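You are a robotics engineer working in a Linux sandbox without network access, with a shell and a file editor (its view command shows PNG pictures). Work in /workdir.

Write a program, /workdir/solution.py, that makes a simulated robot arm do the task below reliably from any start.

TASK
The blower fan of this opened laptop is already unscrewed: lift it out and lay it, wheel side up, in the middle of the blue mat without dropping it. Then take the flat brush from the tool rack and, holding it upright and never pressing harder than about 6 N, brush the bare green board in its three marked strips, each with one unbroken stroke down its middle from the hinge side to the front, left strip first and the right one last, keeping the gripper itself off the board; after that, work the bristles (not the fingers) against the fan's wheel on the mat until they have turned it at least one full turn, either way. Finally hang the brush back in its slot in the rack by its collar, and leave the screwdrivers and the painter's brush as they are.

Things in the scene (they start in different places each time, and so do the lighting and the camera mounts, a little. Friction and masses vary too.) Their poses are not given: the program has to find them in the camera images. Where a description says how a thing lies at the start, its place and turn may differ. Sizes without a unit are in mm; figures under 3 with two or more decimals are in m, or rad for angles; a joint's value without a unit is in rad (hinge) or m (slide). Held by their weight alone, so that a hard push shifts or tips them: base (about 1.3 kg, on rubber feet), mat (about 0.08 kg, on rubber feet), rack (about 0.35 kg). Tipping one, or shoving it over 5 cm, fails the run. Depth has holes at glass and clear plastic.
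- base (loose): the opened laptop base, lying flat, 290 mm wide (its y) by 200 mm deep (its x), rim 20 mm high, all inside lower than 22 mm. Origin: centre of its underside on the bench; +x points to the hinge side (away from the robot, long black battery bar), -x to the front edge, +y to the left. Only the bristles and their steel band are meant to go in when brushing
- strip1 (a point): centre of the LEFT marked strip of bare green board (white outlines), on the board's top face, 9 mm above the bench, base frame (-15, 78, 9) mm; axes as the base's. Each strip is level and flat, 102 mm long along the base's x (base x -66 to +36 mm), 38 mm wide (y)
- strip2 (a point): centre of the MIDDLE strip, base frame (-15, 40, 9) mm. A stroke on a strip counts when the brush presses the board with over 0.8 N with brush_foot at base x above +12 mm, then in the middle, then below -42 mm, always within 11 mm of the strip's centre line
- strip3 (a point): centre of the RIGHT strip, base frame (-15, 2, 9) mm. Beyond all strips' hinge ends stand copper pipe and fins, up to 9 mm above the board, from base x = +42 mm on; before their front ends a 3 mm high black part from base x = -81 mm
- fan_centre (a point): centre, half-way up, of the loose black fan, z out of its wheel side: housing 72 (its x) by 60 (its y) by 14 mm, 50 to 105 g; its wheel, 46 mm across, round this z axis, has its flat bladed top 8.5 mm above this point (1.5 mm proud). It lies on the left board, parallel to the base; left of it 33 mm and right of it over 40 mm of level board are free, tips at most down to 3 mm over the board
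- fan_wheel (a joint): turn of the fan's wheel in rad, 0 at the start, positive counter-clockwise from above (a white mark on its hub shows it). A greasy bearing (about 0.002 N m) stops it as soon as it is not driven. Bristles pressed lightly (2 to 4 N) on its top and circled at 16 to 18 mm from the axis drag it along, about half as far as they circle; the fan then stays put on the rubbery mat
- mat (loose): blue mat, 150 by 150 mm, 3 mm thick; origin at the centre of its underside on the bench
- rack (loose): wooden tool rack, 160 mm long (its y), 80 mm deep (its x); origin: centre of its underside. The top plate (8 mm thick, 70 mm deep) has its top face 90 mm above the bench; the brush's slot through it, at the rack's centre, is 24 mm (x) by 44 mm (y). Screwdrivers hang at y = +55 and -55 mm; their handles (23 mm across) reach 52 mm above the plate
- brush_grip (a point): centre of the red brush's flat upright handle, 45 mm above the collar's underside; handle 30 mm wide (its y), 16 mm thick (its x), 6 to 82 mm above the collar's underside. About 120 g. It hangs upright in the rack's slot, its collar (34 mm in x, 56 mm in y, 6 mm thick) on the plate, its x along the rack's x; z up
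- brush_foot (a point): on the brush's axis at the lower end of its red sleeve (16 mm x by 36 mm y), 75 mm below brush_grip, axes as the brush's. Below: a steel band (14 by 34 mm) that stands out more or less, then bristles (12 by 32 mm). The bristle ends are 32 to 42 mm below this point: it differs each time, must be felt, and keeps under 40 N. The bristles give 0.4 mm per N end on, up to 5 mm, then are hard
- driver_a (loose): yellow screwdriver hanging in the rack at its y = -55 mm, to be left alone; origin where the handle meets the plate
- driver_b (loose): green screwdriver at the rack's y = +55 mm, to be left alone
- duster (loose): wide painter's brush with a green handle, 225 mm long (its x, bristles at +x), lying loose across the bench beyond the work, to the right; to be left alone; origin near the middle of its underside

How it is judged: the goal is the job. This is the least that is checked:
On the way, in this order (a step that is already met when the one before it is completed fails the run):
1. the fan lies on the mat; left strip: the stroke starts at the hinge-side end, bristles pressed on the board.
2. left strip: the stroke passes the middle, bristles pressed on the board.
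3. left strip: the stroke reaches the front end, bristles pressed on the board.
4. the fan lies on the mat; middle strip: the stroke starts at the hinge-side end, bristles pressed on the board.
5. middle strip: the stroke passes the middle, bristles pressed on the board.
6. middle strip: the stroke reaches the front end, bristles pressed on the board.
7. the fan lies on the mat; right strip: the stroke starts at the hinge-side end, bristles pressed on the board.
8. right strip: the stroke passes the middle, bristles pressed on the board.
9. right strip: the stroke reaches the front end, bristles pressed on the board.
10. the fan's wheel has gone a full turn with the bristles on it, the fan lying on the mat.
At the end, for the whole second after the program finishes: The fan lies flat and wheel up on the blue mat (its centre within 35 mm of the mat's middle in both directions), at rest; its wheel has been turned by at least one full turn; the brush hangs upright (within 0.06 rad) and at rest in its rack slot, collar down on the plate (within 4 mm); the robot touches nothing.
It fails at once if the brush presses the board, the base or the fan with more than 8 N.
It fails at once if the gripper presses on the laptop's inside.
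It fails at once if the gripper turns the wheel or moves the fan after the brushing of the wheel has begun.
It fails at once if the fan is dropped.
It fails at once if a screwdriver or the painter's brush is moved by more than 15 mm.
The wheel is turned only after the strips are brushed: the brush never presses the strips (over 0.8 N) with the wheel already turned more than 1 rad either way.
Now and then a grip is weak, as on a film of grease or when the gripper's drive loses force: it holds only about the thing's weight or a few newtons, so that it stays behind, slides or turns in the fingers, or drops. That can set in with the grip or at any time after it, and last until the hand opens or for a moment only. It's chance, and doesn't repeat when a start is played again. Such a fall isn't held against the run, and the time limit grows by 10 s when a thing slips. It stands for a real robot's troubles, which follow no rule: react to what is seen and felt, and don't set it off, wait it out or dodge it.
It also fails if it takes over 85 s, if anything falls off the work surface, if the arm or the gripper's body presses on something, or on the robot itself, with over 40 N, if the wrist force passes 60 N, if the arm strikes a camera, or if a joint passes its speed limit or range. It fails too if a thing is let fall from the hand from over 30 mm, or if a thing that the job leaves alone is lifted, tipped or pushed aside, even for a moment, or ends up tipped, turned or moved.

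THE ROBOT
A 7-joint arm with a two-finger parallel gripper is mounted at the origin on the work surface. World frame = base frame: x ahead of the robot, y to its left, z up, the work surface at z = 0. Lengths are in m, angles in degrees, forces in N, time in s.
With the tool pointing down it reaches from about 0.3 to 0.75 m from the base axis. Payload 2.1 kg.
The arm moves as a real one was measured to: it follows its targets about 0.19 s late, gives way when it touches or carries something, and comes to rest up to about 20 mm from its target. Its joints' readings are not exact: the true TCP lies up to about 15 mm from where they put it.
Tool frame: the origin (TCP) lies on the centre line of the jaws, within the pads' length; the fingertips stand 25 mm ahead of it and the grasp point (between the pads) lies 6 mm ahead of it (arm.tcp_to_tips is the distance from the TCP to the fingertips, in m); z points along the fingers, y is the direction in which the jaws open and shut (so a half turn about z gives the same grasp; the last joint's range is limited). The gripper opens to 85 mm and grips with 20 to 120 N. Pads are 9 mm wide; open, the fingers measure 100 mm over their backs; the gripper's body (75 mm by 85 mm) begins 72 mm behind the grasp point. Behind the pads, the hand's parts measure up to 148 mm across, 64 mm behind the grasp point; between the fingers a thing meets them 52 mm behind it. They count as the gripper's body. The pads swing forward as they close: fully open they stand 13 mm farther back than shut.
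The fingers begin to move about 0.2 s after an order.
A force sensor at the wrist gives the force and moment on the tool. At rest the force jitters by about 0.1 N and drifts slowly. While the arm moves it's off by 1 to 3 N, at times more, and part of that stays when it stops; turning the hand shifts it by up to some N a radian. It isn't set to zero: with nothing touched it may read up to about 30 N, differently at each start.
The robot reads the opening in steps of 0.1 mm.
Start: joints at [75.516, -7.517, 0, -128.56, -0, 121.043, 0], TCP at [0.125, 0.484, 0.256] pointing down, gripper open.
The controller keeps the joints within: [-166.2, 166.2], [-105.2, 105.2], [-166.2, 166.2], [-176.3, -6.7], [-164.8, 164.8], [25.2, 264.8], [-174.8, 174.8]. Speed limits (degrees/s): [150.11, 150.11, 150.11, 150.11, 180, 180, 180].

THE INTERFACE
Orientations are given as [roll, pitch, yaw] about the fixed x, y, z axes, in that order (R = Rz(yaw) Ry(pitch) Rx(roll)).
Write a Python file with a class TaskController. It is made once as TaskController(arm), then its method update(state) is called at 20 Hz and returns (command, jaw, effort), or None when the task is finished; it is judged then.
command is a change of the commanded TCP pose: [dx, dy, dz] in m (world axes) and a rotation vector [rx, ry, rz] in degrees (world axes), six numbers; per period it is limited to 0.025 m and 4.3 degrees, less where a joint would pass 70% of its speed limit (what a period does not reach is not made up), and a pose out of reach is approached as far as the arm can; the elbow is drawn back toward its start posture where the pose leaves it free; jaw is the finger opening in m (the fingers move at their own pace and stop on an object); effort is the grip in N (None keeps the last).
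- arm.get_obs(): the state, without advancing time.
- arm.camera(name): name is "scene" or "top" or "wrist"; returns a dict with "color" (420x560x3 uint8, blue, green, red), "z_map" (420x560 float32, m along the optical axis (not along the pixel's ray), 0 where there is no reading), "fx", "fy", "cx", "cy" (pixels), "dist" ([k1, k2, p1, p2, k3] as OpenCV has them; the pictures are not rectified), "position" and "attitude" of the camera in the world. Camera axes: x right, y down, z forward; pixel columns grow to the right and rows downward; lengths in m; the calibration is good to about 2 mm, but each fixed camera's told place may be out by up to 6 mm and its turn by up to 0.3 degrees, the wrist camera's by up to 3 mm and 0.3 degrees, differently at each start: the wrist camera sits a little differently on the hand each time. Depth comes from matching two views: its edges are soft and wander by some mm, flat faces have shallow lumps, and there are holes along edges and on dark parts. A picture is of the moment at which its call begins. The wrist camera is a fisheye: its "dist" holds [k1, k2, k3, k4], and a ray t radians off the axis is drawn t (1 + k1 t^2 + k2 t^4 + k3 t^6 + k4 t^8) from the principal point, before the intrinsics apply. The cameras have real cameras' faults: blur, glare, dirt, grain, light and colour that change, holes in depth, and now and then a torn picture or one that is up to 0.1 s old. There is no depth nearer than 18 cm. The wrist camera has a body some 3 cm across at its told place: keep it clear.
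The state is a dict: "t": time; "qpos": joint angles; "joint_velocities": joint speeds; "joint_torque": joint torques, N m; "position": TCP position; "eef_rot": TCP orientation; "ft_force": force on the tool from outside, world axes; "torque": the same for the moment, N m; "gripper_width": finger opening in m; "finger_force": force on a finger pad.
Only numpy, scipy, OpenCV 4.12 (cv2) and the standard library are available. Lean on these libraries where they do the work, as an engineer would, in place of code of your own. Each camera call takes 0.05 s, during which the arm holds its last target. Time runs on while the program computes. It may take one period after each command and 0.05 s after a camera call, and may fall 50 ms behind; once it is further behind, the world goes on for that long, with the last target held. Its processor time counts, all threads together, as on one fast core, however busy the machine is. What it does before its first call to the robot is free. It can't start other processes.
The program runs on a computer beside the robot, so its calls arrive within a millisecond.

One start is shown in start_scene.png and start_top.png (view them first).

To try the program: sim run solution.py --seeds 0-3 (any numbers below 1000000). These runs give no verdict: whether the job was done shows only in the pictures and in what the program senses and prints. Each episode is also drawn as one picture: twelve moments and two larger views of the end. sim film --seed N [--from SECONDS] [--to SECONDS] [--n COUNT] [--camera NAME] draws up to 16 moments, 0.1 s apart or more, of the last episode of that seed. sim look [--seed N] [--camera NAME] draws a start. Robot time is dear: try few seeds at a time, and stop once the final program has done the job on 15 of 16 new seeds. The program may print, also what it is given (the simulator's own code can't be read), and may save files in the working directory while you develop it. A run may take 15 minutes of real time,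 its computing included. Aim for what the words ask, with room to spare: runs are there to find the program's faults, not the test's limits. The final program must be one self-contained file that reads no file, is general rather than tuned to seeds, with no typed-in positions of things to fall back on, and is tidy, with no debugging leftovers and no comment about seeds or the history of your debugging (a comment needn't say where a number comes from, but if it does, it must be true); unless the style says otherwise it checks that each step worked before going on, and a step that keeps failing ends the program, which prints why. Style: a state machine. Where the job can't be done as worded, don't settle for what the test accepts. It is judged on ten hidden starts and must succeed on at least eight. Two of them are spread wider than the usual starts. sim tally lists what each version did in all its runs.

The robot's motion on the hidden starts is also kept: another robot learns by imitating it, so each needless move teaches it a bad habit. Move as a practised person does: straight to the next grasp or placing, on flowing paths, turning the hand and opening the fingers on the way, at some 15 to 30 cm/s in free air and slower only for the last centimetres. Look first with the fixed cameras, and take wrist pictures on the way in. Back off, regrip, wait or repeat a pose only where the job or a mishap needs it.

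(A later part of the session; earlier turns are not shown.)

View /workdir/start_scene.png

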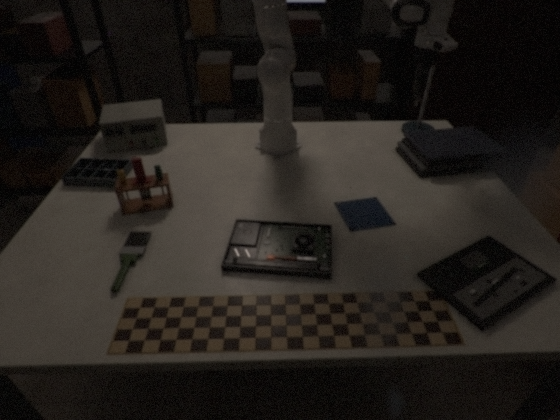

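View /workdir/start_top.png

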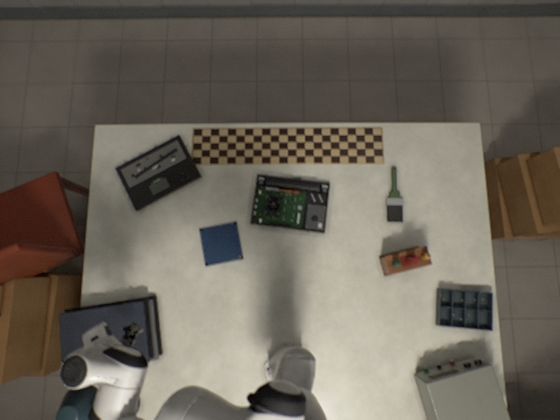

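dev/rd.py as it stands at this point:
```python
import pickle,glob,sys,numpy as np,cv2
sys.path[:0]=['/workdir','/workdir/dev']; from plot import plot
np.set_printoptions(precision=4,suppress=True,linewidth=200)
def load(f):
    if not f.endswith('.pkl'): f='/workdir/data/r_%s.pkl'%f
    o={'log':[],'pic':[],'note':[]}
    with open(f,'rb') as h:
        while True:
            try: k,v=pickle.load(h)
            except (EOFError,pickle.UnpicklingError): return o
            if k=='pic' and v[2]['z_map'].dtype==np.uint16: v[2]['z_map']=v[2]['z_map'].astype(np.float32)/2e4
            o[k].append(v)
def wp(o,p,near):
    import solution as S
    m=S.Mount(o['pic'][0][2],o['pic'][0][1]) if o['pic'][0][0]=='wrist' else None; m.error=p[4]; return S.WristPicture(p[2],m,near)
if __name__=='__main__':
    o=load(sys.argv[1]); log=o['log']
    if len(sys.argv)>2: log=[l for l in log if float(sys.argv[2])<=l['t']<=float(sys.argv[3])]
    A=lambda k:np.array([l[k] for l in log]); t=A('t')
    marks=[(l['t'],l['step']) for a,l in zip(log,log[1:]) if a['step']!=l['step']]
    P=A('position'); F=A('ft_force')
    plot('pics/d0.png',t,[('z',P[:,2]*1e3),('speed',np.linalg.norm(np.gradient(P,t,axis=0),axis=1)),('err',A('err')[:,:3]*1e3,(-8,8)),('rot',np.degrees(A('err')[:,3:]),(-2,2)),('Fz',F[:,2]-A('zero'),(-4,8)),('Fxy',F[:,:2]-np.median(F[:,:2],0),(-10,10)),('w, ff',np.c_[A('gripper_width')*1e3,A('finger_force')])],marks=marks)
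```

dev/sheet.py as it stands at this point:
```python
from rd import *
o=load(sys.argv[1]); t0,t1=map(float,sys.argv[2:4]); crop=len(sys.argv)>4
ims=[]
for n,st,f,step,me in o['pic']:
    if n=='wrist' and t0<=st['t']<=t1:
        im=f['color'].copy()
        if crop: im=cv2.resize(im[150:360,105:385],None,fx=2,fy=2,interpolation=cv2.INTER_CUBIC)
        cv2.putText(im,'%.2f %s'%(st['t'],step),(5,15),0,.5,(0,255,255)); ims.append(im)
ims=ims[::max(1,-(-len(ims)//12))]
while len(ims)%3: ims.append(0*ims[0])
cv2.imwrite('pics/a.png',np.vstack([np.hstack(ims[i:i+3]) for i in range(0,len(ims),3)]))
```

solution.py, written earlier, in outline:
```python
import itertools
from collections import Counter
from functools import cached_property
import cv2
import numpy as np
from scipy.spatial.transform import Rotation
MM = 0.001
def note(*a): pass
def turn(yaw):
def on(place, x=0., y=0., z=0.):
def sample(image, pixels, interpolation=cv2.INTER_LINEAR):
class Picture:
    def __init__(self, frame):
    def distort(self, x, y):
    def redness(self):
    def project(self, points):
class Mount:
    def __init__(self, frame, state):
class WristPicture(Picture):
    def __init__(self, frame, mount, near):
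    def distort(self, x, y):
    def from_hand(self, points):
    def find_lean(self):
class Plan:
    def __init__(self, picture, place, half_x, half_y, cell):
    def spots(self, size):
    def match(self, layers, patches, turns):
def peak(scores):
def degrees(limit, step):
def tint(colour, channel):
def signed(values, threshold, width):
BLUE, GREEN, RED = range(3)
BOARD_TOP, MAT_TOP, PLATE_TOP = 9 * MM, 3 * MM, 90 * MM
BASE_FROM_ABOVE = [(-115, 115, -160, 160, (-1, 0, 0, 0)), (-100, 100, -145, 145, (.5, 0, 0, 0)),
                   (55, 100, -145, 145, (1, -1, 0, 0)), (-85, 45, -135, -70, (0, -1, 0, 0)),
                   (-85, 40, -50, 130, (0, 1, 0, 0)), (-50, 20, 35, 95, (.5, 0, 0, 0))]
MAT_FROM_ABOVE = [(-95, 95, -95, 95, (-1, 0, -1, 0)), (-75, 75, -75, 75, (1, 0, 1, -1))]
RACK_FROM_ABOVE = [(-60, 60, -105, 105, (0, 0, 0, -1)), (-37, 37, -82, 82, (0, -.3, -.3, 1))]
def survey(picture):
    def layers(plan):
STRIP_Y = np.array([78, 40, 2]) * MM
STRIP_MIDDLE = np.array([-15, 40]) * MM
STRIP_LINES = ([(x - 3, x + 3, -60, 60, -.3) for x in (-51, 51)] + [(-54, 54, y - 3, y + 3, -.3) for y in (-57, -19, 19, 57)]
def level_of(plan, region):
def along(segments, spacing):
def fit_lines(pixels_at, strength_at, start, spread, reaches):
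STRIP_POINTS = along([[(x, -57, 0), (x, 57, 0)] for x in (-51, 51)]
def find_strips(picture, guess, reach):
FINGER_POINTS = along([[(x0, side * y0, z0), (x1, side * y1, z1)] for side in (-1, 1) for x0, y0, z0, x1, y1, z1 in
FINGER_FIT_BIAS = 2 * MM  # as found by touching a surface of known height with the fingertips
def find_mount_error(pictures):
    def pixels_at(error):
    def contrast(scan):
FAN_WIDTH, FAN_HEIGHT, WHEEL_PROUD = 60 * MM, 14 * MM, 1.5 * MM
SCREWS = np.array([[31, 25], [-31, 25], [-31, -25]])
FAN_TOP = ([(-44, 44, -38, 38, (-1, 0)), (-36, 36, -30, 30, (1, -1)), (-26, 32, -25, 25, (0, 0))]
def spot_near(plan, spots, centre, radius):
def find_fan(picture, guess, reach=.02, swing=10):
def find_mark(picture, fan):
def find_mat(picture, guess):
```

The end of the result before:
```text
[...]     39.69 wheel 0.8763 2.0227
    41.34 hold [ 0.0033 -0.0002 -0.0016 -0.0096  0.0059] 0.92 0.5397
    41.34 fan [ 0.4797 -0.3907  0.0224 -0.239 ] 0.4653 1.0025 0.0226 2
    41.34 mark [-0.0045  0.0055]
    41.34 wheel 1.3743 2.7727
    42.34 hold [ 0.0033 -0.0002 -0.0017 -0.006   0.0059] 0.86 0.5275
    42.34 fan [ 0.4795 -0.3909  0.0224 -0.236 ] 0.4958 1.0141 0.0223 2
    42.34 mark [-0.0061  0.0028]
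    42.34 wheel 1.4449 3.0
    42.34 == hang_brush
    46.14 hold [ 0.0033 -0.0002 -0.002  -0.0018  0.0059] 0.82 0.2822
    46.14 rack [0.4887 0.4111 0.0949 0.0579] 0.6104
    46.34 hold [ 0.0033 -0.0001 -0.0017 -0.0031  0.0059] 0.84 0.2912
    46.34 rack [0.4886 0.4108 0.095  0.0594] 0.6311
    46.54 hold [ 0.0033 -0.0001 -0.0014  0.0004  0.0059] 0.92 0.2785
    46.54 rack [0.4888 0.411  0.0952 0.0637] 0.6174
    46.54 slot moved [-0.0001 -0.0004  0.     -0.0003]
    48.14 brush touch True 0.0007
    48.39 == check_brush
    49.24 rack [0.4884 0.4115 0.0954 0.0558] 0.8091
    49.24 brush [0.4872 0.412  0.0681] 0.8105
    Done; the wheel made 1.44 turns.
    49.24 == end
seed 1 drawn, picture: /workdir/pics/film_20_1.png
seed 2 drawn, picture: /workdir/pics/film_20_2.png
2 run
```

```bash
cd /workdir; python3 dev/rd.py 221754988 12 31; python3 dev/sheet.py 221754988 44.9 54 c; python3 dev/rd.py 221754988 12 31;
```

View /workdir/pics/d0.png

```bash
cd /workdir; python3 dev/sheet.py 221754855 33.5 43 c; cp pics/a.png pics/b.png;  python3 dev/sheet.py 221754988 44.9 54 c
```

View /workdir/pics/a.png

View /workdir/pics/b.png

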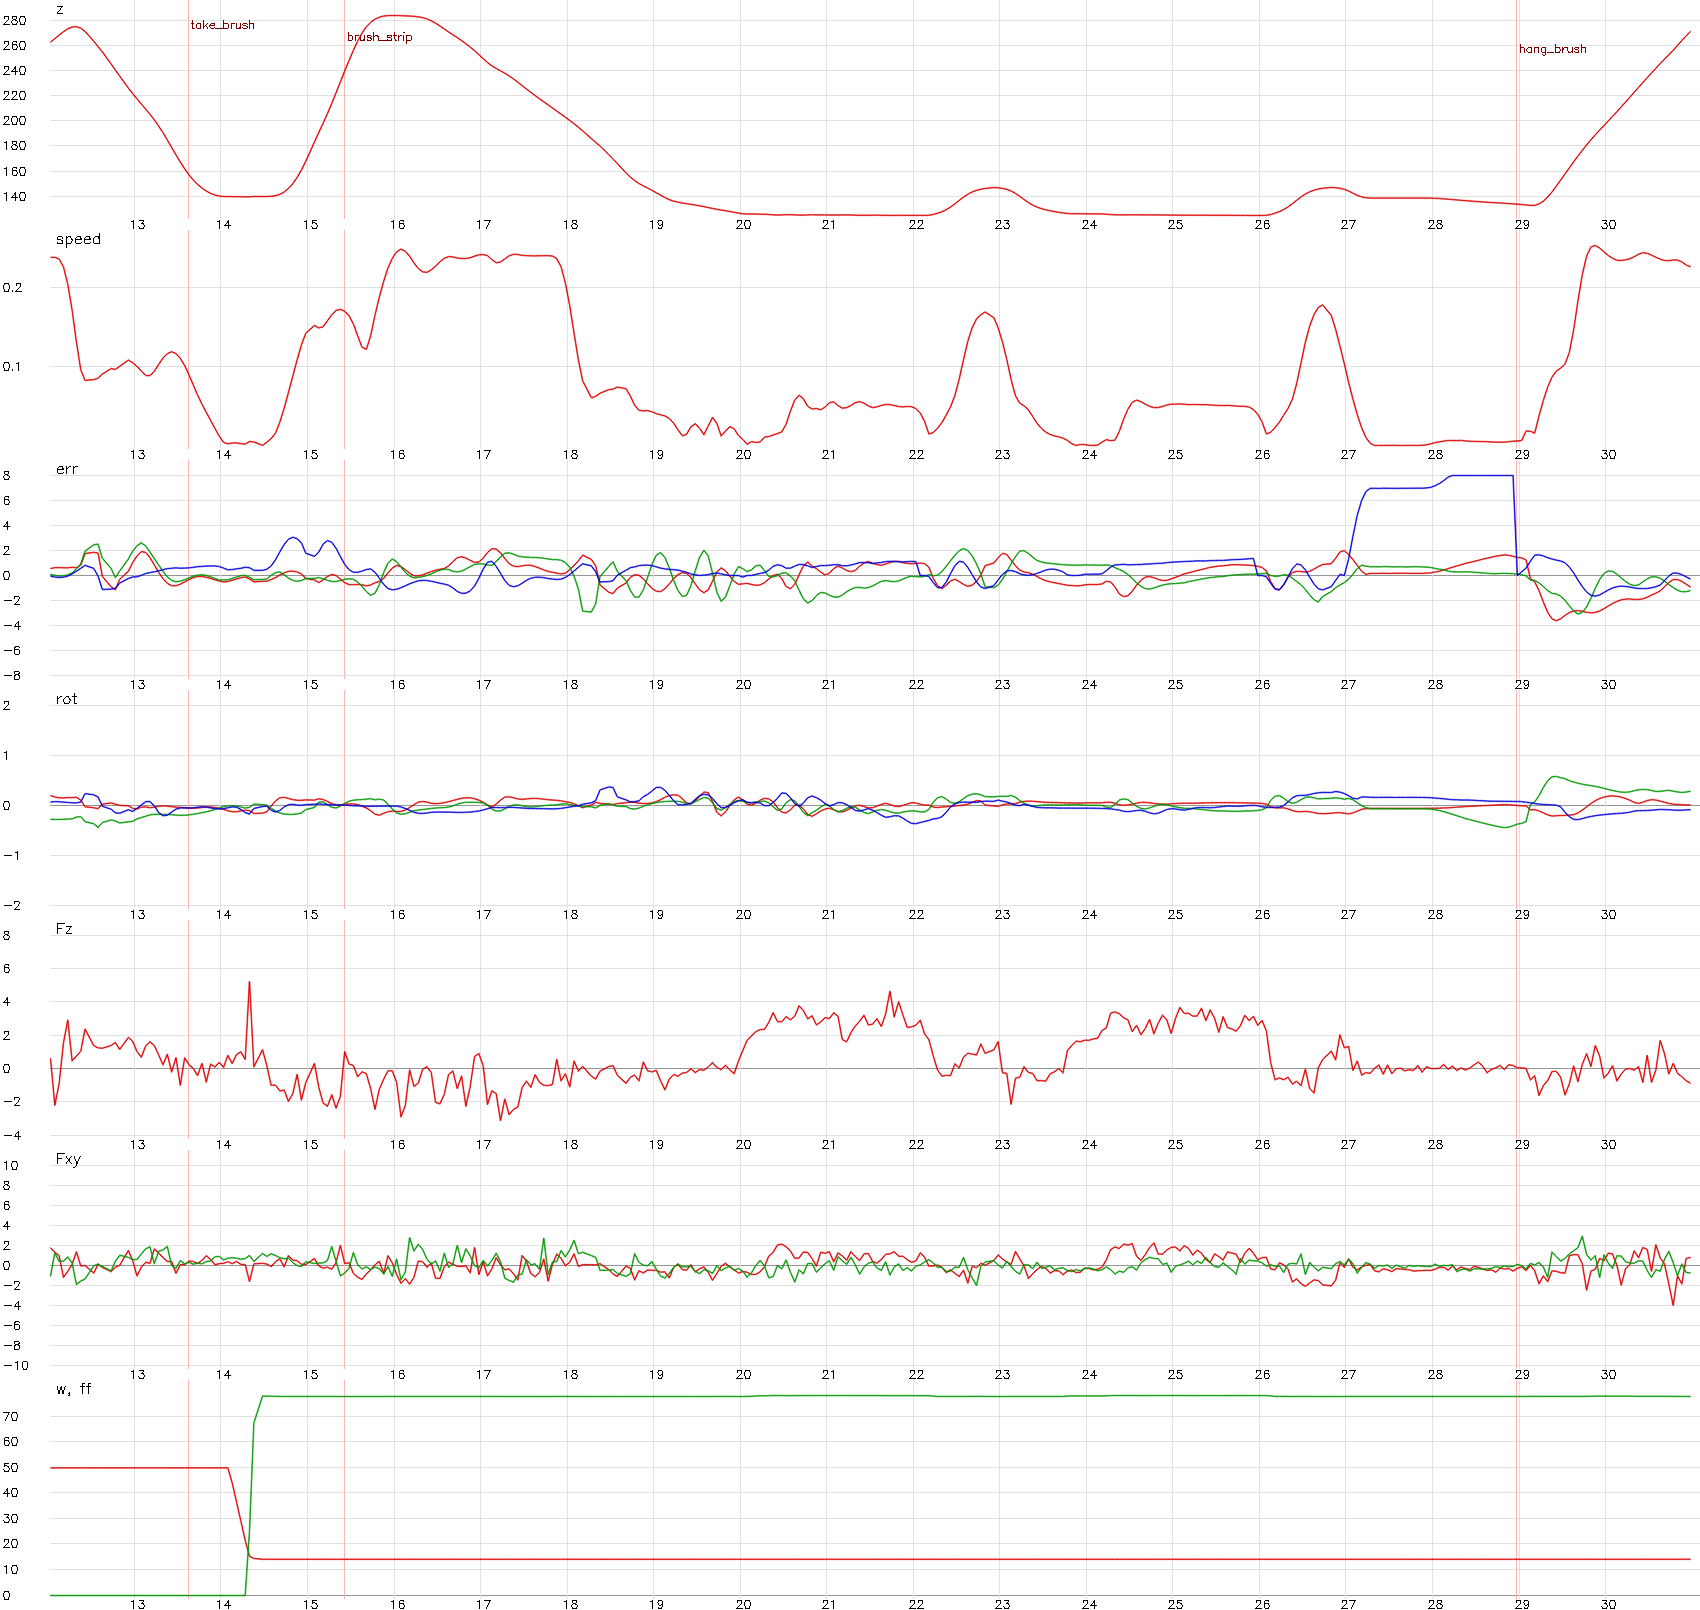

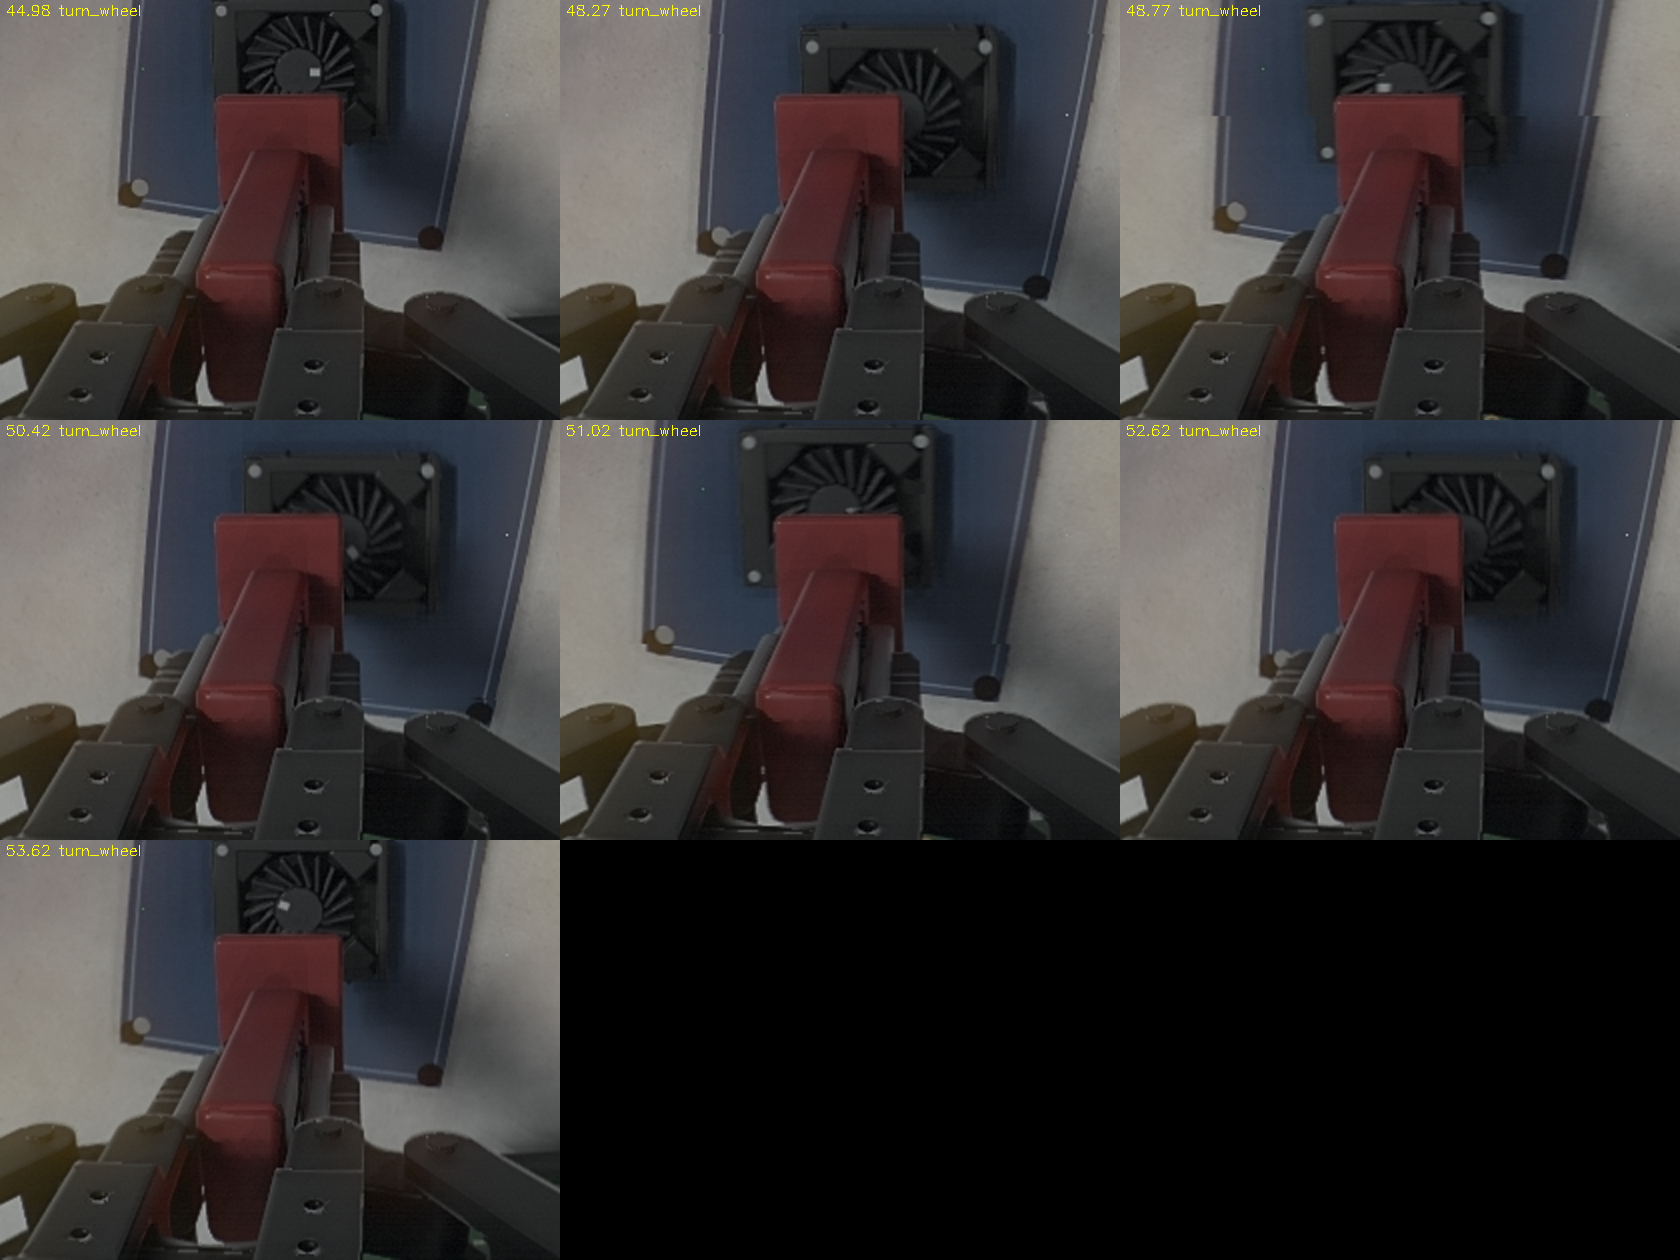

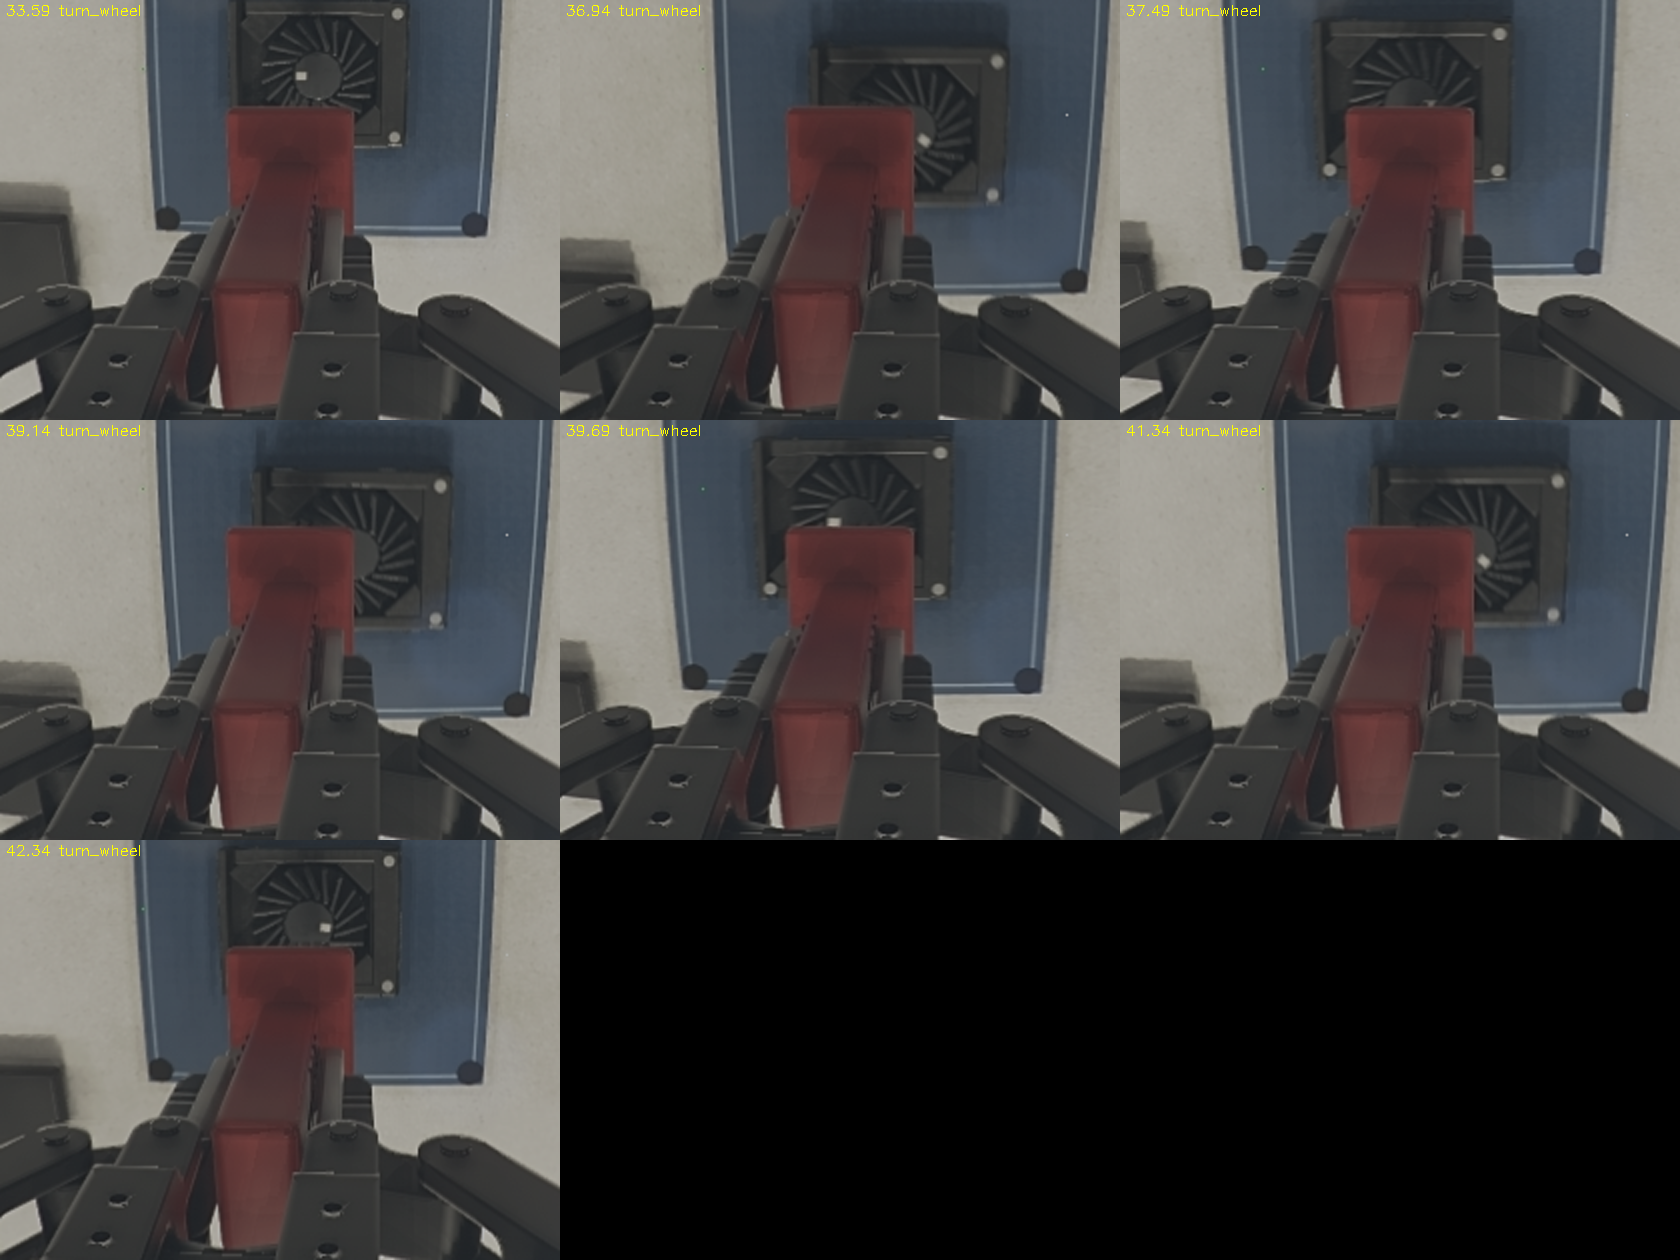

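```bash
cd /workdir; cat > dev/t7.py <<'E'
from rd import *
import solution as S
for n,t0,t1 in (('221754855',14,16.2),('221754988',12.4,14.5)):
    o=load(n)
    for l in o['log']:
        if t0<l['t']<t1 and round(l['t']*20)%3==0: print(round(l['t'],2),l['pose'],l['err'][:3],l['qpos'][2].round(1))
    for pc in o['pic']:
        if t0<pc[1]['t']<t1:
            p=wp(o,pc,.185); sl=S.find_rack(p,np.r_[pc[1]['position'][:2],.095,0]); print(pc[1]['t'],p.lean,sl,S.find_hanging_brush(p,sl))
E
python3 dev/t7.py; python3 dev/rd.py 221754855 0 17
```

View /workdir/pics/d0.png

```text
14.09 [ 0.4821  0.409   0.2745 -0.0133 -0.0024  1.6436] [ 0.0014 -0.0017  0.0006] 20.9
14.24 [ 0.4819  0.4131  0.2638 -0.018  -0.002   1.653 ] [ 0.0016 -0.0015  0.0006] 20.0
14.54 [ 0.4859  0.4113  0.2299 -0.0148 -0.007   1.648 ] [-0.0012  0.0002 -0.0003] 17.8
14.69 [ 0.4862  0.4116  0.2196 -0.0116 -0.0107  1.6472] [-0.0002 -0.0003  0.0003] 16.9
14.84 [ 0.4886  0.4112  0.2075 -0.0059 -0.0198  1.6422] [-0.0008 -0.0001  0.0003] 15.9
14.99 [ 0.4894  0.4112  0.1957 -0.0044 -0.0241  1.6411] [-0.001  -0.0001  0.0009] 14.8
15.14 [ 0.4884  0.4121  0.1797 -0.0049 -0.0246  1.6421] [ 0.     -0.0009  0.0007] 13.8
15.29 [ 0.4881  0.4119  0.163  -0.0054 -0.0248  1.6428] [ 0.0003 -0.0006  0.0004] 12.8
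15.44 [ 0.4885  0.4112  0.1504 -0.0057 -0.0255  1.6422] [-0.0001  0.0001  0.0005] 11.9
15.59 [ 0.4888  0.4111  0.1432 -0.0065 -0.0273  1.6425] [-0.0004  0.0003  0.0008] 11.1
15.74 [ 0.4886  0.4114  0.1408 -0.0064 -0.0275  1.6426] [-0.0002 -0.0001  0.0005] 10.9
15.89 [ 0.4881  0.4117  0.1407 -0.0033 -0.0241  1.6409] [ 0.0003 -0.0004  0.0004] 10.7
16.04 [ 0.4891  0.4104  0.1401 -0.0084 -0.0271  1.6402] [-0.0006  0.0009  0.001 ] 9.9
16.19 [ 0.4876  0.4121  0.1405 -0.0015 -0.0212  1.6446] [ 0.0009 -0.0008  0.0006] 9.7
14.1417 [-0.0036 -0.0254] [0.4887 0.4107 0.0949 0.0582] [0.4887 0.4107 0.0949 0.0721]
14.3417 [-0.0039 -0.026 ] [0.4887 0.4117 0.0949 0.061 ] [0.4884 0.411  0.0949 0.0714]
14.5417 [-0.0038 -0.0259] [0.4888 0.4114 0.0951 0.0634] [0.4884 0.4115 0.0951 0.0739]
16.0917 [ 0.0003 -0.0239] [0.4884 0.4119 0.0955 0.0633] [0.4886 0.4134 0.0955 0.0832]
12.57 [ 0.4653 -0.3097  0.2596  0.0039 -0.0168 -1.5735] [ 0.0018  0.0025 -0.0001] -21.7
12.62 [ 0.4672 -0.3086  0.2506  0.0022 -0.0184 -1.5705] [-0.0001  0.0014 -0.0011] -21.4
12.93 [ 0.4673 -0.3144  0.2265 -0.0055 -0.0128 -1.5846] [ 0.0003  0.0013 -0.0002] -20.0
13.18 [ 0.4676 -0.3263  0.2055 -0.0203 -0.0033 -1.618 ] [0.0014 0.0019 0.0002] -19.0
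13.22 [ 0.4683 -0.327   0.2011 -0.022  -0.0022 -1.6197] [0.0008 0.0014 0.0003] -18.6
13.47 [ 0.4702 -0.3264  0.1733 -0.0236 -0.0009 -1.6204] [-0.0008 -0.0005  0.0006] -16.5
13.53 [ 0.4701 -0.3264  0.1676 -0.0235 -0.0009 -1.6205] [-0.0007 -0.0005  0.0006] -16.1
13.78 [ 0.4695 -0.3269  0.1468 -0.0235 -0.002  -1.6201] [-0.0001  0.      0.0007] -14.6
13.82 [ 0.4696 -0.3269  0.1445 -0.0237 -0.0023 -1.6199] [-0.0001  0.      0.0008] -14.3
14.07 [ 0.4699 -0.3265  0.14   -0.0224 -0.0043 -1.6197] [-0.0005 -0.0003  0.0005] -13.2
14.12 [ 0.4698 -0.3266  0.14   -0.022  -0.0044 -1.62  ] [-0.0004 -0.0002  0.0005] -13.1
14.38 [ 0.4699 -0.3265  0.14   -0.0214 -0.0049 -1.6195] [-0.0005 -0.0003  0.0004] -12.3
12.425 [-0.0251 -0.0052] [ 0.4688 -0.3265  0.0943 -0.052 ] [ 0.4689 -0.3265  0.0943 -0.0506]
12.625 [-0.024  -0.0039] [ 0.4693 -0.3272  0.0944 -0.0416] [ 0.4693 -0.3268  0.0944 -0.0527]
12.825 [-0.0242 -0.0043] [ 0.4695 -0.3268  0.0945 -0.0427] [ 0.4696 -0.327   0.0945 -0.0473]
14.375 [-0.0245 -0.0045] [ 0.4711 -0.326   0.0949 -0.0312] [ 0.4707 -0.3268  0.0949 -0.0308]
```

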